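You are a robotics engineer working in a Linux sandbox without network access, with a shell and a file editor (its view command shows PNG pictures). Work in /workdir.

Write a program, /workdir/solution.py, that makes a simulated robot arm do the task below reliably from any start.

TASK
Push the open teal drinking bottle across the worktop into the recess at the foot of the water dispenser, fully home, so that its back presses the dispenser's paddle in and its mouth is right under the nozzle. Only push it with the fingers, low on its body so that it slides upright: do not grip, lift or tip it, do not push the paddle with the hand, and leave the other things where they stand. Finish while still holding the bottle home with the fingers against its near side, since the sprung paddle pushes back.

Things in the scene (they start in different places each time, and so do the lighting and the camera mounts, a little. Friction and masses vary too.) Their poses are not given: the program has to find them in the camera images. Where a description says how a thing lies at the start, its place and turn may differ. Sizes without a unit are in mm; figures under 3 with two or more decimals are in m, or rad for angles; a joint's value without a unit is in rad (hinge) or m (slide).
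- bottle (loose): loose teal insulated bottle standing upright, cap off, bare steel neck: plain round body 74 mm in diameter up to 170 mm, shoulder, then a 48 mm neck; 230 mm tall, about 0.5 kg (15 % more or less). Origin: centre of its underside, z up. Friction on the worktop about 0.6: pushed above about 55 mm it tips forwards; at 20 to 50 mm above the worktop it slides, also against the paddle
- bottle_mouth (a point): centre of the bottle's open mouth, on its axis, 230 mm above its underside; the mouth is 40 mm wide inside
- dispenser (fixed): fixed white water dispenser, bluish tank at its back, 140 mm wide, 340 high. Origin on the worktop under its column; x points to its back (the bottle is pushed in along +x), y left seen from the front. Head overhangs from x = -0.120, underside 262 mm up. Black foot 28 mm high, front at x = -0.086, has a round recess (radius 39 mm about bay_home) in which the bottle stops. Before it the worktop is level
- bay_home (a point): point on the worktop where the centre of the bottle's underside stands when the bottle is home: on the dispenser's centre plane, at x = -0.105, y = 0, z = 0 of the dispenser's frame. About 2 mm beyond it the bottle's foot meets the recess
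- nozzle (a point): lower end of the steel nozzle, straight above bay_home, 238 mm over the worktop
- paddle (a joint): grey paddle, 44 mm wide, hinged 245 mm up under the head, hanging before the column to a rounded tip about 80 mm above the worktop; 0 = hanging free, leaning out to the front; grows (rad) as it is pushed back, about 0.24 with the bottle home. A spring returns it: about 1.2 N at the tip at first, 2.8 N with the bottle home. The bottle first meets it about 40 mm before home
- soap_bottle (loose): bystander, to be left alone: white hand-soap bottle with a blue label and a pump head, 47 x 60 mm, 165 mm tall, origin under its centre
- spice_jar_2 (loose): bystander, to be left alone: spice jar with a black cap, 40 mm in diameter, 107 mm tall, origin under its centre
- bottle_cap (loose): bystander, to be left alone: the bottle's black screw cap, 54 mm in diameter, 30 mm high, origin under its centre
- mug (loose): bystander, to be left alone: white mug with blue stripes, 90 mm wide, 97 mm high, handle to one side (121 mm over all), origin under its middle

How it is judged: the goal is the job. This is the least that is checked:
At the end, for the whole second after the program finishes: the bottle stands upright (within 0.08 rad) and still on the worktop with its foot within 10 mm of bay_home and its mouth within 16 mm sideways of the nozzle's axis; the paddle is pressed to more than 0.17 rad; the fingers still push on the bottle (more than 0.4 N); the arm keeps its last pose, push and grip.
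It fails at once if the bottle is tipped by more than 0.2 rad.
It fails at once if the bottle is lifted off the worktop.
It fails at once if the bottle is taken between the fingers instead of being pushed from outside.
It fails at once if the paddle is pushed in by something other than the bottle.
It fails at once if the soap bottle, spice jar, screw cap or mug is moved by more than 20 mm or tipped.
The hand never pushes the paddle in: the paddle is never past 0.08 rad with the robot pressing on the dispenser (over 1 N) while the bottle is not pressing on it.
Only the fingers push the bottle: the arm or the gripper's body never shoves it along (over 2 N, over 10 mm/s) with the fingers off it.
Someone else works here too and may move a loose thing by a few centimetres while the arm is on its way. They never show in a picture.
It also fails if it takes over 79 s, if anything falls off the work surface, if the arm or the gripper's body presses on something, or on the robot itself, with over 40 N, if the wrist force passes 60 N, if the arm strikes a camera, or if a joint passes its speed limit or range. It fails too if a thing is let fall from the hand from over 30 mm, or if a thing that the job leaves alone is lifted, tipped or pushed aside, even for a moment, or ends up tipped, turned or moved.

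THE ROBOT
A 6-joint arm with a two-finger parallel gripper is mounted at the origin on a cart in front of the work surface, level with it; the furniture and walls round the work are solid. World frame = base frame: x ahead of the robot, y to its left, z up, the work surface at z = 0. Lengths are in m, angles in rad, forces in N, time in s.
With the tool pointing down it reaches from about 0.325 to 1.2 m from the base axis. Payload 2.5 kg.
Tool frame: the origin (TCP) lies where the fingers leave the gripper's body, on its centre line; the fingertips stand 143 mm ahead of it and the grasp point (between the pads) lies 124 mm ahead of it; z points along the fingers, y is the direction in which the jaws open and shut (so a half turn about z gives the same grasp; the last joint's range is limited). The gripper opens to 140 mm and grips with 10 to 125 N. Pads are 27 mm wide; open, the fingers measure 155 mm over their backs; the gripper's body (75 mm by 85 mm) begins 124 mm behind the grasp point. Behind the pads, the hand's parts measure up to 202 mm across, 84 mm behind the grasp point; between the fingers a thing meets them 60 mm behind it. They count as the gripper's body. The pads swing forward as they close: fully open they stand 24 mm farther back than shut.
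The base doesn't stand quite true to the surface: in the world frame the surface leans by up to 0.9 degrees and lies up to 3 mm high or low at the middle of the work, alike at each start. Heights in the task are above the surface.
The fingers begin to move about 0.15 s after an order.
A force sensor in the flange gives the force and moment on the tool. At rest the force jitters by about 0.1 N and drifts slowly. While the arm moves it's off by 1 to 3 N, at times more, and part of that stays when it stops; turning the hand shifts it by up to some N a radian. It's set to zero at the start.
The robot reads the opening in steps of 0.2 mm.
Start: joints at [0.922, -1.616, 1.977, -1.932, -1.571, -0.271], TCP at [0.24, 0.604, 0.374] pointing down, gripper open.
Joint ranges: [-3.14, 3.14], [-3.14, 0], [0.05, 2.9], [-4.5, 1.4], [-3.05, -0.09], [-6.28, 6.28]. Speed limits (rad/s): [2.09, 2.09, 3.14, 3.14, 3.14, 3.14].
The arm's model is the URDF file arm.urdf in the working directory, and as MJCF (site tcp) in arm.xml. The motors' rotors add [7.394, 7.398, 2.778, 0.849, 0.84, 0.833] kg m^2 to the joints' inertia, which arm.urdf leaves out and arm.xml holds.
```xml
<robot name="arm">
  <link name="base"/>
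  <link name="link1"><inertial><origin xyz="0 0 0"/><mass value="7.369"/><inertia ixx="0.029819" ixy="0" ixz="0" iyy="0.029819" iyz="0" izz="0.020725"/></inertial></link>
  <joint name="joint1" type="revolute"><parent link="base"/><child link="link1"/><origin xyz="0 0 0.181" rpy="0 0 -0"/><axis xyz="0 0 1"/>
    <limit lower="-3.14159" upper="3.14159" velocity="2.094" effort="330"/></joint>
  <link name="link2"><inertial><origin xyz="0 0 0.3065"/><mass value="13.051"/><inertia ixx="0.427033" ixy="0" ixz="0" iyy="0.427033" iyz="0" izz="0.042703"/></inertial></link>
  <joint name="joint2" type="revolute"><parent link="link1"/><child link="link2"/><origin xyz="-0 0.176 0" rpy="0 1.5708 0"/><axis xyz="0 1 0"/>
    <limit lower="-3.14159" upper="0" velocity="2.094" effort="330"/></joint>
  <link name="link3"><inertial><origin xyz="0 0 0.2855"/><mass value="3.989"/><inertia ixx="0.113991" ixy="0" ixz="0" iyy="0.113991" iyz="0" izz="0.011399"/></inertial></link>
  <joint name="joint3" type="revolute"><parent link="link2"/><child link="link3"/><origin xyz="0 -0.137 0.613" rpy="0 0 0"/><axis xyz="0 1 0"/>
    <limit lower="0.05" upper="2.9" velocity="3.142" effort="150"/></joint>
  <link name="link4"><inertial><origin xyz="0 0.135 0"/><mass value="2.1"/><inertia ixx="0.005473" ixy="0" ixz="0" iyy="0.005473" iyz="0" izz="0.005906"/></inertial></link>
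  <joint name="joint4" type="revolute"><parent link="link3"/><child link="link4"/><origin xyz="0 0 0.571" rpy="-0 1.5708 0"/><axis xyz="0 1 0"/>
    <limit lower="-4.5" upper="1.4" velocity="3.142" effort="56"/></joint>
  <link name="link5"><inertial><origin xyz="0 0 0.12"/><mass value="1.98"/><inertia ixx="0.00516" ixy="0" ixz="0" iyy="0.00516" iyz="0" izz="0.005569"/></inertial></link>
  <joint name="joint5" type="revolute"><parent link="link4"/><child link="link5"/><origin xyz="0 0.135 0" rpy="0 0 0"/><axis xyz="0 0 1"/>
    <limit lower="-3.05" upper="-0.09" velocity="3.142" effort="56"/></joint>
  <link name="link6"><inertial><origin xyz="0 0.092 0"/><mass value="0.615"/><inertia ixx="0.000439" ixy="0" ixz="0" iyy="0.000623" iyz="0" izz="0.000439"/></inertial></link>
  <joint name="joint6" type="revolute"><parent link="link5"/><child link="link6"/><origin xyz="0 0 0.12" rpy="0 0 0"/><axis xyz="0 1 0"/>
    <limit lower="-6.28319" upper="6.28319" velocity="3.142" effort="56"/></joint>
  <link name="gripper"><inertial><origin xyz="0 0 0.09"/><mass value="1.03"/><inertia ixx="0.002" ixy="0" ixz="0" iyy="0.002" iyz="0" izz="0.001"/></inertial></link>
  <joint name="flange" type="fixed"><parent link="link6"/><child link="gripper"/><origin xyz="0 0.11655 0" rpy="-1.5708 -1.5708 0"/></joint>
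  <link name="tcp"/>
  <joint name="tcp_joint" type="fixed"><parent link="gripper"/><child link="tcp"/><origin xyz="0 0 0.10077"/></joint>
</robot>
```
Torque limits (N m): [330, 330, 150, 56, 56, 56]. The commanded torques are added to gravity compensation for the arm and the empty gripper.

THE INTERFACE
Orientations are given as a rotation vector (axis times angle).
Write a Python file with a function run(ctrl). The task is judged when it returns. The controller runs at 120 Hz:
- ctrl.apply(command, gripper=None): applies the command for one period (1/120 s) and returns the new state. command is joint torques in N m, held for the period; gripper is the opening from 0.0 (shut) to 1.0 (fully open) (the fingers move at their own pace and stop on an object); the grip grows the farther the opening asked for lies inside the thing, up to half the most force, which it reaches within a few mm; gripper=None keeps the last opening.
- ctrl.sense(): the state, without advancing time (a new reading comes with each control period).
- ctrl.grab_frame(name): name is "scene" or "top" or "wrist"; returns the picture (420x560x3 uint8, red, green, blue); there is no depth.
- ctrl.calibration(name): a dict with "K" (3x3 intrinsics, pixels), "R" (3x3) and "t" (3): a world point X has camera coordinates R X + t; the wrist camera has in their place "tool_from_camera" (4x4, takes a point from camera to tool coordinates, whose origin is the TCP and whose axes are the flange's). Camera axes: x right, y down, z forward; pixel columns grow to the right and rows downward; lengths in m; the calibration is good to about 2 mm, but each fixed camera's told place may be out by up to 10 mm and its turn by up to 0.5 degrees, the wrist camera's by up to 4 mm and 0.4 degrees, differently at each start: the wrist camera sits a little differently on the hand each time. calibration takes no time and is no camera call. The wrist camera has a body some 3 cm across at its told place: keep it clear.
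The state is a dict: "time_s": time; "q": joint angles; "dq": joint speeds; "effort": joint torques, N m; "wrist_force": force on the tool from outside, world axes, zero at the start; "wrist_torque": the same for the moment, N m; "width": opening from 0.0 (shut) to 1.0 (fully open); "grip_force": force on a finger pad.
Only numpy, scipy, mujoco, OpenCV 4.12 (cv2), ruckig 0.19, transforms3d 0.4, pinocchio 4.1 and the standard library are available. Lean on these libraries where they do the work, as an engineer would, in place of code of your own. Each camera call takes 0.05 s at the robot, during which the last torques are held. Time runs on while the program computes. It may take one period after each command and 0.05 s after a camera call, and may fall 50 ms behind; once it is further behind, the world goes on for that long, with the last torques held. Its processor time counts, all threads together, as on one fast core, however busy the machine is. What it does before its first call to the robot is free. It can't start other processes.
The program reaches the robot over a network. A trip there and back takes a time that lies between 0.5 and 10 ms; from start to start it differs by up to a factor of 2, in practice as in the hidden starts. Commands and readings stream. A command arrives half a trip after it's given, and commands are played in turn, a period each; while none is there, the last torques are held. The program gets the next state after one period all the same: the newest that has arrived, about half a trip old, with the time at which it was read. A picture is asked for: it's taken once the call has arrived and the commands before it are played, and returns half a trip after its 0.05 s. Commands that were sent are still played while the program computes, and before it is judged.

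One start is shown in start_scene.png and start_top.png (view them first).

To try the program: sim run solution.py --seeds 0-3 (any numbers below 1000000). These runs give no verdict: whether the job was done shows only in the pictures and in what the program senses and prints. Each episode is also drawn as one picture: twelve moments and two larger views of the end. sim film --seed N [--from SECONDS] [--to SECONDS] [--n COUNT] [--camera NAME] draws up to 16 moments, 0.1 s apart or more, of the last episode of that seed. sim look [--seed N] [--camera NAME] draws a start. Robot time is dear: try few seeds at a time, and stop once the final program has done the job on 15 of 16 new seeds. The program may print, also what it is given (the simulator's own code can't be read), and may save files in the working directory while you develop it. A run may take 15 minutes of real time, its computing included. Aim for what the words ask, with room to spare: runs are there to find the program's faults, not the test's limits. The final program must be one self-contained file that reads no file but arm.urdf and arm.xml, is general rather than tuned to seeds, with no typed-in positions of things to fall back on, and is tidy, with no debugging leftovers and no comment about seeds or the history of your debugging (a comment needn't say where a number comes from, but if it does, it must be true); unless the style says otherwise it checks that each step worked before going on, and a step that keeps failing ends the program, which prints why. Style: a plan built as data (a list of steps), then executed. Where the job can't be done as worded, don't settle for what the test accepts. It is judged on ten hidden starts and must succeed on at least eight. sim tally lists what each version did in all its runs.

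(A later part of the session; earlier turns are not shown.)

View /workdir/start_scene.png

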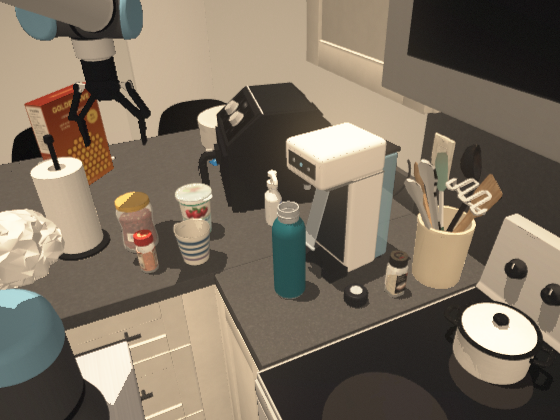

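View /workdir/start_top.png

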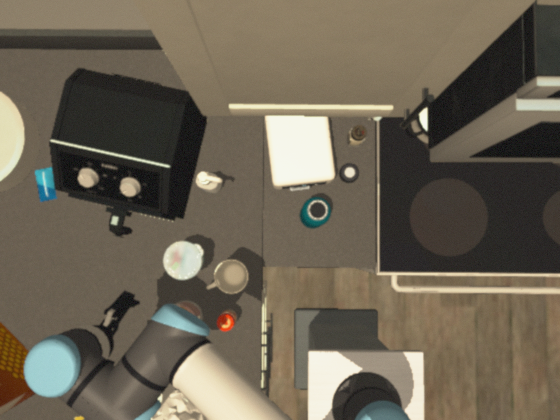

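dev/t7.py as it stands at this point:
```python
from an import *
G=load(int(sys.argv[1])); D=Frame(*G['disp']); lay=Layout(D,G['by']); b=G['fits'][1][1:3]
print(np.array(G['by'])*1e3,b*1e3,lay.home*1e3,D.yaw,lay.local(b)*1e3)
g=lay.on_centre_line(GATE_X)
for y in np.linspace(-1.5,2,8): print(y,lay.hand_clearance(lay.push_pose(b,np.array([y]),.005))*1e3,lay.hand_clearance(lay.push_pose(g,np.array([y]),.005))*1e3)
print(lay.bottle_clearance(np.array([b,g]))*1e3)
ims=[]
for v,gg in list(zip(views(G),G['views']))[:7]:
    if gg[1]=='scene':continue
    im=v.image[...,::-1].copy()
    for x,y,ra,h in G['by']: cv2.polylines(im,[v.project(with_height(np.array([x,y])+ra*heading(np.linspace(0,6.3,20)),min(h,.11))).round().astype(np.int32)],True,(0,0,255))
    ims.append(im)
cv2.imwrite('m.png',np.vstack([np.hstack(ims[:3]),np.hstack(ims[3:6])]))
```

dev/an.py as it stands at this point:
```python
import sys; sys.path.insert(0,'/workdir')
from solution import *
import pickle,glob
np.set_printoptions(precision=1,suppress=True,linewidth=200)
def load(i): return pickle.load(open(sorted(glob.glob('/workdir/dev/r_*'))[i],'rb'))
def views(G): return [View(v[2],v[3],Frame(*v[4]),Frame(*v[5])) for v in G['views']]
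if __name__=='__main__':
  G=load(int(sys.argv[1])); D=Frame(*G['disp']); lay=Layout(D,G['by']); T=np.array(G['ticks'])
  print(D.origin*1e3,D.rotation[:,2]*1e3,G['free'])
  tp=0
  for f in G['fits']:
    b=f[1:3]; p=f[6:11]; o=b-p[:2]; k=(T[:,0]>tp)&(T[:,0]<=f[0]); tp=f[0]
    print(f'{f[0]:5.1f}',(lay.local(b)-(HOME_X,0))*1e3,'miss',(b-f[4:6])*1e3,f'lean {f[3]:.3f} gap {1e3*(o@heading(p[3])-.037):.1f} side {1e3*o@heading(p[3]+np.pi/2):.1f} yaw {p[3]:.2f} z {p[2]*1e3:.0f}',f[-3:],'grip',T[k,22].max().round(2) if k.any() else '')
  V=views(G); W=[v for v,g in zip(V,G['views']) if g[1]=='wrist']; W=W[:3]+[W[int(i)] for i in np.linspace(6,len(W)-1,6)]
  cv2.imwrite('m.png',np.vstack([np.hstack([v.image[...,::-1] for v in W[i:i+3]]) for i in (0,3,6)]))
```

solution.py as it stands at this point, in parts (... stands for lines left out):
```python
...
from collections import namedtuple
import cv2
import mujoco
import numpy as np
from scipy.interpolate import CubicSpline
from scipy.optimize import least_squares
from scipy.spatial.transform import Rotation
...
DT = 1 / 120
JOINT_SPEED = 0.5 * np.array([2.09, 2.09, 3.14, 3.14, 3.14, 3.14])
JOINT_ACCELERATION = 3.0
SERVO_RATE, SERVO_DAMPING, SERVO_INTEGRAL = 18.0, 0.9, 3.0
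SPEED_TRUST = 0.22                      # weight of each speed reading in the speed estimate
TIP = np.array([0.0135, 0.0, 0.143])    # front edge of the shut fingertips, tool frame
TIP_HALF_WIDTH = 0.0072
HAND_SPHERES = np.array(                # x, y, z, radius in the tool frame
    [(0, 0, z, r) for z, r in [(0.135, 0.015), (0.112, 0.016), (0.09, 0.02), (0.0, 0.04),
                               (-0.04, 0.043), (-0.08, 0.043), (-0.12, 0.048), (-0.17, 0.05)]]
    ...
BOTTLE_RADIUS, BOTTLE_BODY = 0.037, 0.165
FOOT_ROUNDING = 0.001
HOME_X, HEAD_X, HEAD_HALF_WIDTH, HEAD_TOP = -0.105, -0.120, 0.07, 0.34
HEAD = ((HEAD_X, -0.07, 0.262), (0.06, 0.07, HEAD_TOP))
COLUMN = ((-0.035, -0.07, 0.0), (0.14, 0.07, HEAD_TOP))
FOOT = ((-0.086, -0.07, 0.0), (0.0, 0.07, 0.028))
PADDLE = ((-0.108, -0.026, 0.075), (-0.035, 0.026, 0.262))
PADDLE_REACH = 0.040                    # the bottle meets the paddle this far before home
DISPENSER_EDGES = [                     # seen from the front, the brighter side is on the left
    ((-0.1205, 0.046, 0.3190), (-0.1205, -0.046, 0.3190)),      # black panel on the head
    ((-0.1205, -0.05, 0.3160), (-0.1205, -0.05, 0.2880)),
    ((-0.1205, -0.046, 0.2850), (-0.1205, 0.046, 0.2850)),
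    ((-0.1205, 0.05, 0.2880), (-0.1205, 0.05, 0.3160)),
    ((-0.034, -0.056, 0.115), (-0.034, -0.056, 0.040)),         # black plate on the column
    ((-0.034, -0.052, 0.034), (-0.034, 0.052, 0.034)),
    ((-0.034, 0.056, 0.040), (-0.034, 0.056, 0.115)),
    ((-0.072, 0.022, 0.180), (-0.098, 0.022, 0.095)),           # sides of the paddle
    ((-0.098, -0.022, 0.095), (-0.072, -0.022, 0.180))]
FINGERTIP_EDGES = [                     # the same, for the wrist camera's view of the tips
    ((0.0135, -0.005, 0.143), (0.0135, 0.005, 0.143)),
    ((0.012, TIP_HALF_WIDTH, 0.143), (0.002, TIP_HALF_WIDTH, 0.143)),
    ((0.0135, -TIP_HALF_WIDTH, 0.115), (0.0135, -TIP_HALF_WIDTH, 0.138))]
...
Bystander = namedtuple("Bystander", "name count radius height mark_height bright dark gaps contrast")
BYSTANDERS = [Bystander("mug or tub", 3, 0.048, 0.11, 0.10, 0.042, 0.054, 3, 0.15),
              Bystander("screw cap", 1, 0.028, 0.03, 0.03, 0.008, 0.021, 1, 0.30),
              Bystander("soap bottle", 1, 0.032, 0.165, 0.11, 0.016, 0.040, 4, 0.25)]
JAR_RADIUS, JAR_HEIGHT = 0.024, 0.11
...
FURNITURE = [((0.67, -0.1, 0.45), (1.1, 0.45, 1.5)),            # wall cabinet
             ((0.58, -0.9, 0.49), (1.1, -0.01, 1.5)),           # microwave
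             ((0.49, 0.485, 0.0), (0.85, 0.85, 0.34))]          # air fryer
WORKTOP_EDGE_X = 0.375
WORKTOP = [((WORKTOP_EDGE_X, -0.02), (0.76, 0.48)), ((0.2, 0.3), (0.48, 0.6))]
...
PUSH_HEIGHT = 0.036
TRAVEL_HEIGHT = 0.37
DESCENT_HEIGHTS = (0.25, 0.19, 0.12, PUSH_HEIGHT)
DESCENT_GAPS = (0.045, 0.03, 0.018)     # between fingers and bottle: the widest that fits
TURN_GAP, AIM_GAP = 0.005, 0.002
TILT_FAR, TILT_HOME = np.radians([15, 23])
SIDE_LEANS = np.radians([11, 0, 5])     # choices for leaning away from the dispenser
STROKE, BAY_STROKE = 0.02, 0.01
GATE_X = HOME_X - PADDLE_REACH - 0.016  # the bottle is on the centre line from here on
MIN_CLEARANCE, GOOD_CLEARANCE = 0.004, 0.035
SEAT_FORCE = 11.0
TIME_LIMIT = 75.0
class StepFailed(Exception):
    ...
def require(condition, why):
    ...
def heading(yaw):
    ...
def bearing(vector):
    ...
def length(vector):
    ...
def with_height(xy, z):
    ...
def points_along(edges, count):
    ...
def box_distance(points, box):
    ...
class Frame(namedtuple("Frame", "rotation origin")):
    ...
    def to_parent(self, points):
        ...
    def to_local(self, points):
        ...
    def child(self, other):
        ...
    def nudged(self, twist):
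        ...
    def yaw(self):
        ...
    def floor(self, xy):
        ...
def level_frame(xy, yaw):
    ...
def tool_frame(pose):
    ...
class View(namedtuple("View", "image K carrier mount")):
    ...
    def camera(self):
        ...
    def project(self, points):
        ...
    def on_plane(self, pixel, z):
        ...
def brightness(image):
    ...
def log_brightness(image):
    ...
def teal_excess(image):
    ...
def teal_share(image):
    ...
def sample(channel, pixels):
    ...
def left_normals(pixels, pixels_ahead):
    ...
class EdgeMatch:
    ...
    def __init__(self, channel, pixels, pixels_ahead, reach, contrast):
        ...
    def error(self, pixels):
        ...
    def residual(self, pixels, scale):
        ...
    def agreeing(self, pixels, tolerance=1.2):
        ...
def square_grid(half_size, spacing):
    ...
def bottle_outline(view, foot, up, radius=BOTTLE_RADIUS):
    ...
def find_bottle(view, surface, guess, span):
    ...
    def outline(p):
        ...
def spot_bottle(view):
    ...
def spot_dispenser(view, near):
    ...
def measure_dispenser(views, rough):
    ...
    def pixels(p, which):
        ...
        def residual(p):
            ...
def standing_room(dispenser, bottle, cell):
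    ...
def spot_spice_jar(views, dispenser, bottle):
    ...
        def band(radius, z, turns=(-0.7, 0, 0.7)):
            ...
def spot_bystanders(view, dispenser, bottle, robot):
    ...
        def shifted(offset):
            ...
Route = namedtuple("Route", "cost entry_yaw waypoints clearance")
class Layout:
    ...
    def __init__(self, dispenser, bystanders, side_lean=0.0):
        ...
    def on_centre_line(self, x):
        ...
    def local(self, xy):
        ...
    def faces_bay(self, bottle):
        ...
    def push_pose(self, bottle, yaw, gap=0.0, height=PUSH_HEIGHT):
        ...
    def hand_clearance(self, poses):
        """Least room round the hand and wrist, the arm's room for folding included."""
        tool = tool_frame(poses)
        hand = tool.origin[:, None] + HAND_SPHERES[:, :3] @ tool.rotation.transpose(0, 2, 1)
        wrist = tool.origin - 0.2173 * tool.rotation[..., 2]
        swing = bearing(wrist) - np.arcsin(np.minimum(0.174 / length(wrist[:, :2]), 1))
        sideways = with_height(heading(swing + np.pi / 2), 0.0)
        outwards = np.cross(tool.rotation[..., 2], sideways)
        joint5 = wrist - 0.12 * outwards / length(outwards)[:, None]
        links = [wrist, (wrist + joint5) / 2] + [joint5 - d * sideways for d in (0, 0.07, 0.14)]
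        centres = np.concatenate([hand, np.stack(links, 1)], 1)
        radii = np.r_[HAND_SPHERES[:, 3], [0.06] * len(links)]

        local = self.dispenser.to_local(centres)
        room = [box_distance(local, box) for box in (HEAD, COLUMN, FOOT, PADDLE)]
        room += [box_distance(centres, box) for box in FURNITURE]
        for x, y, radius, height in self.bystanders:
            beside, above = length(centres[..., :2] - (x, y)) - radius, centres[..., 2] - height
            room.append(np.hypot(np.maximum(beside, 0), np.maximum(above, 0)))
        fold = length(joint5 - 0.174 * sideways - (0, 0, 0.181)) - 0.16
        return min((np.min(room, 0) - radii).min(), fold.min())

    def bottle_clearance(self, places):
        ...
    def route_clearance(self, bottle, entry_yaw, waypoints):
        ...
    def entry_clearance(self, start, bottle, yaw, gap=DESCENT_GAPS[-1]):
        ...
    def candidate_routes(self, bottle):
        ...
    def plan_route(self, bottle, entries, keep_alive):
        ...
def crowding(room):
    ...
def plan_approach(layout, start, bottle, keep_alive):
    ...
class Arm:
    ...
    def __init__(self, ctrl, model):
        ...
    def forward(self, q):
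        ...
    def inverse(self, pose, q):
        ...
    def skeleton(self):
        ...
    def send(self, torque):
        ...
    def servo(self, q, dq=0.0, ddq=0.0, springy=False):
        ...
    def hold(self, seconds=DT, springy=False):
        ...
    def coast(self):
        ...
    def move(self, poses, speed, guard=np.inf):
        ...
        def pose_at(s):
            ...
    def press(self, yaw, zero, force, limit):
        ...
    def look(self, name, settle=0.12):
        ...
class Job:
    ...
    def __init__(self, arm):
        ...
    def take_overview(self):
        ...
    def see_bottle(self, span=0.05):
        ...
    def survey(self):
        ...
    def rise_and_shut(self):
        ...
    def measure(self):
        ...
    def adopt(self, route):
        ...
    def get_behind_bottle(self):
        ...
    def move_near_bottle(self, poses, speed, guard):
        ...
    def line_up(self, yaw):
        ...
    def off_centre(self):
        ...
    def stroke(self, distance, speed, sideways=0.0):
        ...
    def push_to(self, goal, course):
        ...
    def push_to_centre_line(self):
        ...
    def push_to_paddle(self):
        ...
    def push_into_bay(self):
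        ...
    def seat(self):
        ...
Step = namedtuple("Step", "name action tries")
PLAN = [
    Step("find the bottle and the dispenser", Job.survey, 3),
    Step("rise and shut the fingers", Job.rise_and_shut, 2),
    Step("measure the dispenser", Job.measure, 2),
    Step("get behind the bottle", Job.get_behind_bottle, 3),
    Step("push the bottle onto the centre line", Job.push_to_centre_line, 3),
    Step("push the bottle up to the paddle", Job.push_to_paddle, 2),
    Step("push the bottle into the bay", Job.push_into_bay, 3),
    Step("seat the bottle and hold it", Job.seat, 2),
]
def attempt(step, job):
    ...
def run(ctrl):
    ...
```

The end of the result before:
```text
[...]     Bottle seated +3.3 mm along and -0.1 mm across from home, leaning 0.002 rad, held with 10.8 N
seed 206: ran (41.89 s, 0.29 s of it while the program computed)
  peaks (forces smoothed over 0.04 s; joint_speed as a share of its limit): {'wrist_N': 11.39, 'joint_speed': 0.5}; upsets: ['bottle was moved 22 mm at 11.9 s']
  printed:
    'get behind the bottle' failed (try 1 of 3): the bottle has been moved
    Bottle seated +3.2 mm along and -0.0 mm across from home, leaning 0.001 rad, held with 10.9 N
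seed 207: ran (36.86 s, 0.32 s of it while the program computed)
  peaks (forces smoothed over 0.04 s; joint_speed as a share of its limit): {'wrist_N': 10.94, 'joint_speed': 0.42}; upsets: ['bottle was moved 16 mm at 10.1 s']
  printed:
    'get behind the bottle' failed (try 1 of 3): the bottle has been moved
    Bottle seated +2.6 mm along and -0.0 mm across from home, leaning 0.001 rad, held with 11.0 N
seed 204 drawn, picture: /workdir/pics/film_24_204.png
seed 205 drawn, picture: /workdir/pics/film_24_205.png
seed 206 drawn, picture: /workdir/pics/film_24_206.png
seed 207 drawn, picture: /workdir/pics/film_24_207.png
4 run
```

```bash
cd /workdir; sim run solution.py --seeds 208-211; sim run solution.py --seeds 212-215; sim film --seed 203 --from 36 --to 46 --n 4 --camera scene; ls -t pics | head -3
```

```text
seed 208: ran (32.16 s, 0.32 s of it while the program computed)
  peaks (forces smoothed over 0.04 s; joint_speed as a share of its limit): {'wrist_N': 11.22, 'joint_speed': 0.42}
  printed:
    Bottle seated +2.8 mm along and -0.0 mm across from home, leaning 0.002 rad, held with 10.9 N
seed 209: ran (29.6 s, 0.31 s of it while the program computed)
  peaks (forces smoothed over 0.04 s; joint_speed as a share of its limit): {'wrist_N': 10.38, 'joint_speed': 0.4}
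  printed:
    Bottle seated +2.2 mm along and -0.0 mm across from home, leaning 0.001 rad, held with 10.4 N
seed 210: ran (39.46 s, 0.33 s of it while the program computed)
  peaks (forces smoothed over 0.04 s; joint_speed as a share of its limit): {'wrist_N': 10.63, 'joint_speed': 0.4}; upsets: ['bottle was moved 23 mm at 10.8 s']
  printed:
    'get behind the bottle' failed (try 1 of 3): the bottle has been moved
    Bottle seated +1.8 mm along and -0.1 mm across from home, leaning 0.002 rad, held with 10.4 N
seed 211: ran (42.46 s, 0.31 s of it while the program computed)
  peaks (forces smoothed over 0.04 s; joint_speed as a share of its limit): {'wrist_N': 11.25, 'joint_speed': 0.48}; upsets: ['bottle was moved 22 mm at 12.2 s']
  printed:
    'get behind the bottle' failed (try 1 of 3): the bottle has been moved
    Bottle seated +3.1 mm along and +0.0 mm across from home, leaning 0.002 rad, held with 10.7 N
seed 208 drawn, picture: /workdir/pics/film_28_208.png
seed 209 drawn, picture: /workdir/pics/film_28_209.png
seed 210 drawn, picture: /workdir/pics/film_28_210.png
seed 211 drawn, picture: /workdir/pics/film_28_211.png
4 run
seed 212: ran (31.57 s, 0.39 s of it while the program computed)
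  peaks (forces smoothed over 0.04 s; joint_speed as a share of its limit): {'wrist_N': 11.66, 'joint_speed': 0.4}
  printed:
    Bottle seated +3.9 mm along and +0.1 mm across from home, leaning 0.001 rad, held with 10.8 N
seed 213: ran (34.5 s, 0.35 s of it while the program computed)
  peaks (forces smoothed over 0.04 s; joint_speed as a share of its limit): {'wrist_N': 10.21, 'joint_speed': 0.41}
  printed:
    Bottle seated +1.9 mm along and -0.2 mm across from home, leaning 0.001 rad, held with 10.0 N
seed 214: ran (17.35 s, 0.33 s of it while the program computed)
  peaks (forces smoothed over 0.04 s; joint_speed as a share of its limit): {'wrist_N': 1.18, 'joint_speed': 0.4}
  printed:
    'get behind the bottle' failed (try 1 of 3): no route for the bottle leaves the hand enough room
    'get behind the bottle' failed (try 2 of 3): no route for the bottle leaves the hand enough room
    'get behind the bottle' failed (try 3 of 3): no route for the bottle leaves the hand enough room
    Stopping: could not get behind the bottle.
seed 215: ran (23.05 s, 0.31 s of it while the program computed)
  peaks (forces smoothed over 0.04 s; joint_speed as a share of its limit): {'wrist_N': 1.3, 'joint_speed': 0.41}; upsets: ['bottle was moved 25 mm at 10.7 s']
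  printed:
    'get behind the bottle' failed (try 1 of 3): the bottle has been moved
    'push the bottle up to the paddle' failed (try 1 of 2): the bottle has left its route
    'push the bottle up to the paddle' failed (try 2 of 2): the bottle has left its route
    Stopping: could not push the bottle up to the paddle.
seed 212 drawn, picture: /workdir/pics/film_32_212.png
seed 213 drawn, picture: /workdir/pics/film_32_213.png
seed 214 drawn, picture: /workdir/pics/film_32_214.png
seed 215 drawn, picture: /workdir/pics/film_32_215.png
4 run
picture: /workdir/pics/part_2_203.png
part_2_203.png
film_32_215.png
film_32_214.png
```

```bash
cd /workdir; dev/mk.sh; sim run logged.py --seeds 214-214; cd dev; python t7.py -1; python - <<'E' | sed 's/np.float64//g'
from an import *
np.set_printoptions(precision=3)
G=load(-1); D=Frame(*G['disp']); b=G['fits'][1][1:3]; p=G['fits'][1][6:12]
for lean in (0,.19):
  lay=Layout(D,G['by'],lean)
  print({round(y,2):round(lay.entry_clearance(p,b,y),3) for y in np.linspace(-1.5,1.5,13)})
  R=[(lay.route_clearance(b,0,w),e,bearing(np.diff([b,*w,lay.home],axis=0))) for e,w in lay.candidate_routes(b)]
  for r in R[:3]+sorted(R,key=lambda r:-r[0])[:4]: print(r)
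E
```

View /workdir/dev/m.png

View /workdir/pics/part_2_203.png

```text
seed 214: ran (17.35 s, 0.33 s of it while the program computed)
  peaks (forces smoothed over 0.04 s; joint_speed as a share of its limit): {'wrist_N': 1.18, 'joint_speed': 0.4}
  printed:
    'get behind the bottle' failed (try 1 of 3): no route for the bottle leaves the hand enough room
    'get behind the bottle' failed (try 2 of 3): no route for the bottle leaves the hand enough room
    'get behind the bottle' failed (try 3 of 3): no route for the bottle leaves the hand enough room
    Stopping: could not get behind the bottle.
    [0.4, 1.9, 6.7, 16.0]
    /workdir/dev/r_1799230255.04.pkl
seed 214 drawn, picture: /workdir/pics/film_33_214.png
1 run
[[398.1 495.1  48.  110. ]
 [380.1 375.1  48.  110. ]
 [557.1  36.1  28.   30. ]
 [650.1 420.1  32.  165. ]
 [398.1 495.1  48.  110. ]
 [380.1 375.1  48.  110. ]
 [557.1  36.1  28.   30. ]
 [650.1 420.1  32.  165. ]] [565.8 287.9] [581.5 139.2] 0.24425900653918525 [-84.3 148.1]
-1.5 3.8729485663496073 20.946050025535943
-1.0 23.122293338846717 57.59831579267644
-0.5 49.420860853485216 87.14983146499722
0.0 46.10454848610183 82.6333563611681
0.5 19.20988309016814 59.210661117270924
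1.0 2.6232919309525164 31.78828063309392
1.5 -45.38015259039485 6.638358213696321
2.0 -72.06842460129805 -17.367983584858436
[56.1 29.4]
{(-1.5): (-0.006), (-1.25): (-0.0), (-1.0): (0.015), (-0.75): (0.042), (-0.5): (0.04), (-0.25): (0.043), (0.0): (0.044), (0.25): (0.037), (0.5): (0.02), (0.75): (0.004), (1.0): (-0.011), (1.25): (-0.039), (1.5): (-0.057)}
((0.0012394581365708889), (0.3583181704029107), array([-1.75 ,  0.244]))
((0.002439333107457857), (0.3759544634196972), array([-1.804,  0.244]))
((0.0024393331074578292), (0.39595446341969714), array([-1.804, -1.804,  0.244]))
((0.002439333107457857), (0.3759544634196972), array([-1.804,  0.244]))
((0.0024393331074578292), (0.39595446341969714), array([-1.804, -1.804,  0.244]))
((0.0012394581365708889), (0.3583181704029107), array([-1.75 ,  0.244]))
((0.00041071596081247025), (0.4005598623248665), array([-1.877, -1.759,  0.244]))
{(-1.5): (-0.007), (-1.25): (0.022), (-1.0): (0.034), (-0.75): (0.036), (-0.5): (0.039), (-0.25): (0.046), (0.0): (0.045), (0.25): (0.037), (0.5): (0.031), (0.75): (0.019), (1.0): (0.001), (1.25): (-0.02), (1.5): (-0.044)}
((-0.005985657914330894), (0.3583181704029107), array([-1.75 ,  0.244]))
((-0.00667261138346751), (0.3759544634196972), array([-1.804,  0.244]))
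((-0.00667261138346744), (0.39595446341969714), array([-1.804, -1.804,  0.244]))
((0.0008812903831554239), (0.4090751873049683), array([-1.554, -1.884,  0.244]))
((0.0008812903831554239), (0.4401160203896303), array([-1.554, -1.978,  0.244]))
((-0.00040201869867401846), (0.4146654975568814), array([-1.559, -1.941,  0.244]))
((-0.0035036869594455497), (0.4451329132659359), array([-0.796, -1.969,  0.244]))
```

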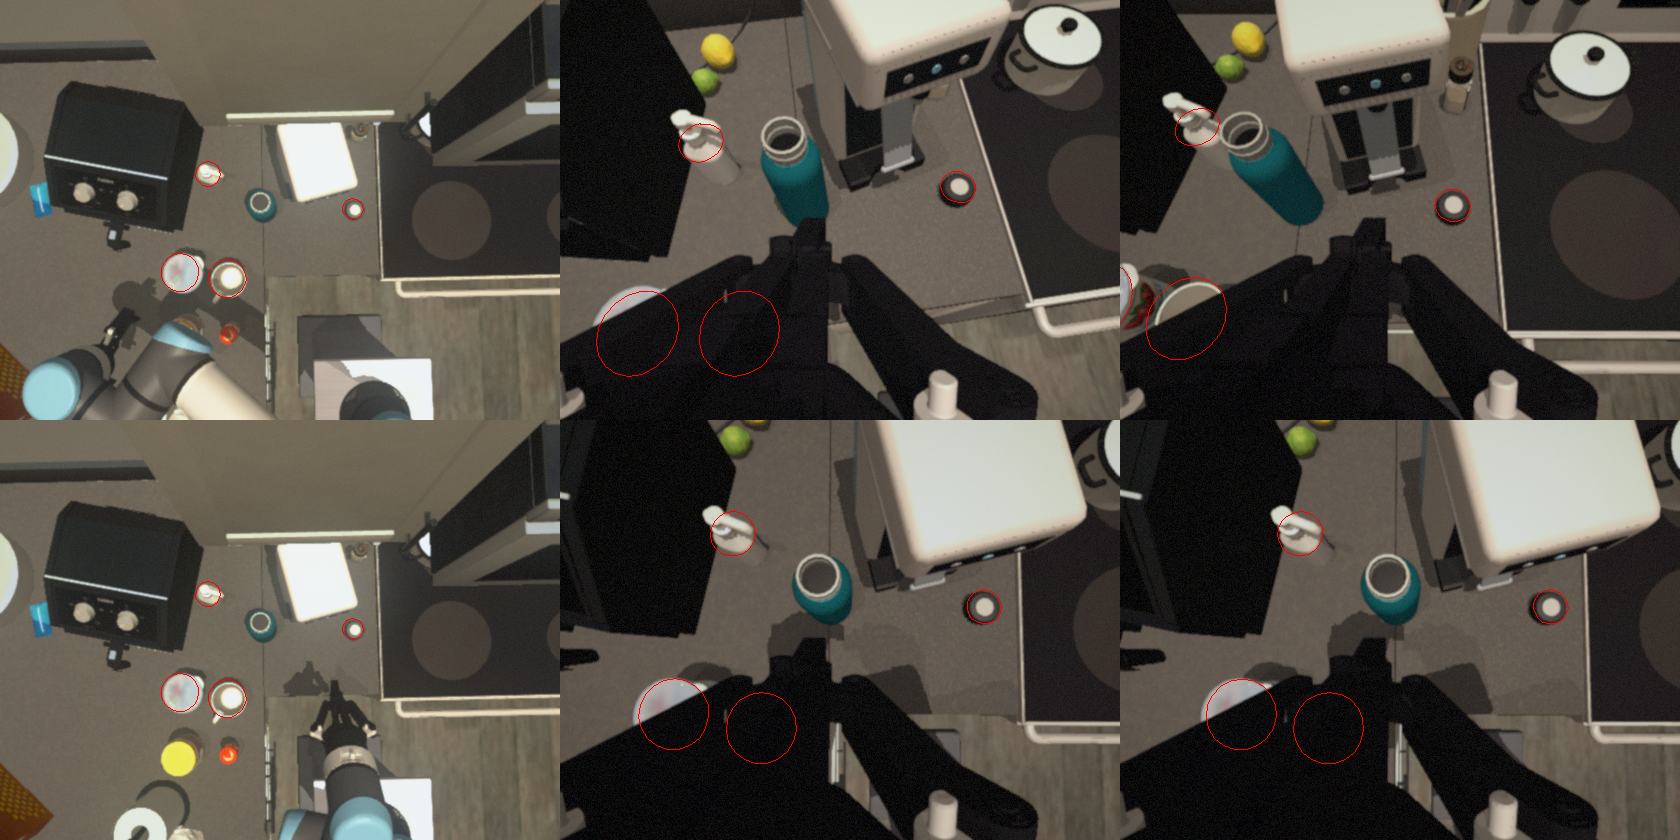

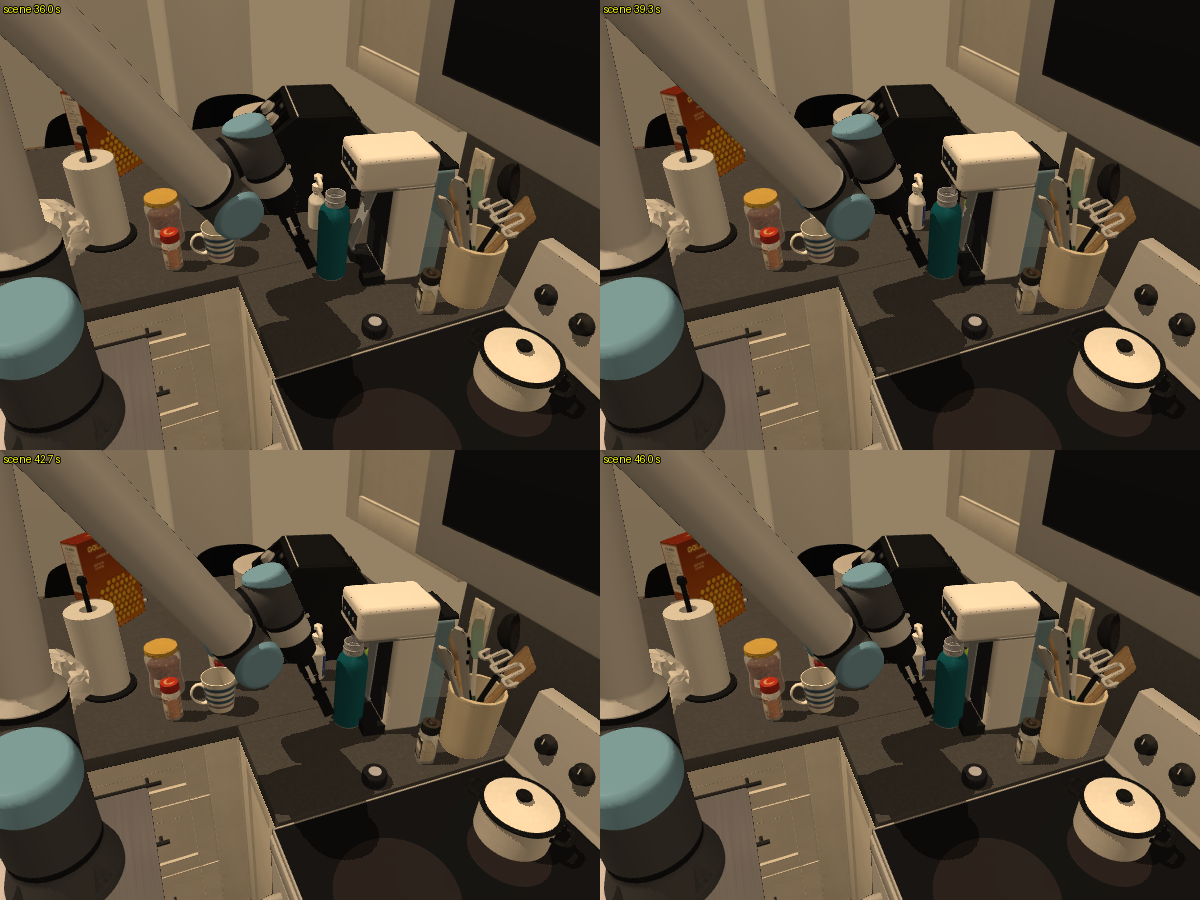

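```bash
cd /workdir/dev; cat > t9.py <<'E'
from an import *
import solution as S, inspect, textwrap
np.set_printoptions(precision=3)
src=textwrap.dedent(inspect.getsource(Layout.hand_clearance)).replace("return min((np.min(room, 0) - radii).min(), fold.min())","R=np.array(room)-radii; k=np.unravel_index(R.argmin(),R.shape); return round(R.min()*1e3,1),(['head','col','foot','pad','cab','micro','fry']+['by%.0f'%(b[3]*1e3) for b in self.bystanders])[k[0]],int(k[2])")
exec(src,S.__dict__)
for idx in (-1,-3):
  G=load(idx); D=Frame(*G['disp']); b=G['fits'][1][1:3]; p=G['fits'][1][6:12]; print(idx,b)
  if idx==-1:
   for lean in (0,.1,.19,.3):
    lay=Layout(D,G['by'],lean); g=lay.on_centre_line(GATE_X-.015); y=bearing(g-b)
    print(lean,[S.hand_clearance(lay,lay.push_pose(b,np.array([t]),.005)) for t in (-1,-1.4,y)],[S.hand_clearance(lay,lay.push_pose(x,np.array([y]))) for x in np.linspace(b,g,6)[1:]])
  for tilt in (12,15,19,24):
    S.TILT_FAR=np.radians(tilt); o=[]
    for lean in (-6,0,5,11,17):
      S.SIDE_LEANS=[np.radians(lean)]; o.append(plan_approach(Layout(D,G['by']),p,b,lambda:0)[1].clearance*1e3)
    print(tilt,np.round(o,1))
  S.TILT_FAR=np.radians(15)
E
python t9.py | sed 's/np.float64//g'
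```

```text
-1 [0.566 0.288]
0 [((23.1), 'fry', 15), ((5.3), 'fry', 15), ((0.2), 'by165', 3)] [((3.2), 'head', 19), ((6.3), 'head', 19), ((11.9), 'head', 19), ((12.9), 'head', 14), ((-7.6), 'head', 5)]
0.1 [((43.1), 'fry', 15), ((8.9), 'fry', 15), ((1.4), 'fry', 15)] [((8.9), 'head', 19), ((14.3), 'head', 19), ((22.7), 'head', 19), ((26.9), 'col', 10), ((1.7), 'head', 5)]
0.19 [((43.7), 'by110', 12), ((12.2), 'fry', 15), ((-6.7), 'fry', 15)] [((19.9), 'head', 19), ((26.3), 'head', 19), ((29.3), 'foot', 0), ((31.1), 'foot', 0), ((13.5), 'head', 5)]
0.3 [((36.7), 'by110', 13), ((28.0), 'fry', 15), ((-18.3), 'fry', 15)] [((13.6), 'fry', 15), ((38.4), 'fry', 15), ((29.5), 'foot', 0), ((31.3), 'foot', 0), ((25.6), 'pad', 9)]
12 [0.2 4.5 6.7 9.9 4.6]
15 [-5.8  1.2  1.   0.8  2.2]
19 [-22.5  -8.5  -8.7 -12.   -9.3]
24 [-30.7 -24.6 -19.5 -17.3 -18.5]
-3 [0.595 0.263]
12 [ 0.1  3.1 -0.7  3.   8. ]
15 [-3.4  5.   4.4  3.   3. ]
19 [ -6.7   0.1  -5.4  -9.4 -15.2]
24 [-33.1 -22.4 -18.5 -20.1 -16.5]
```

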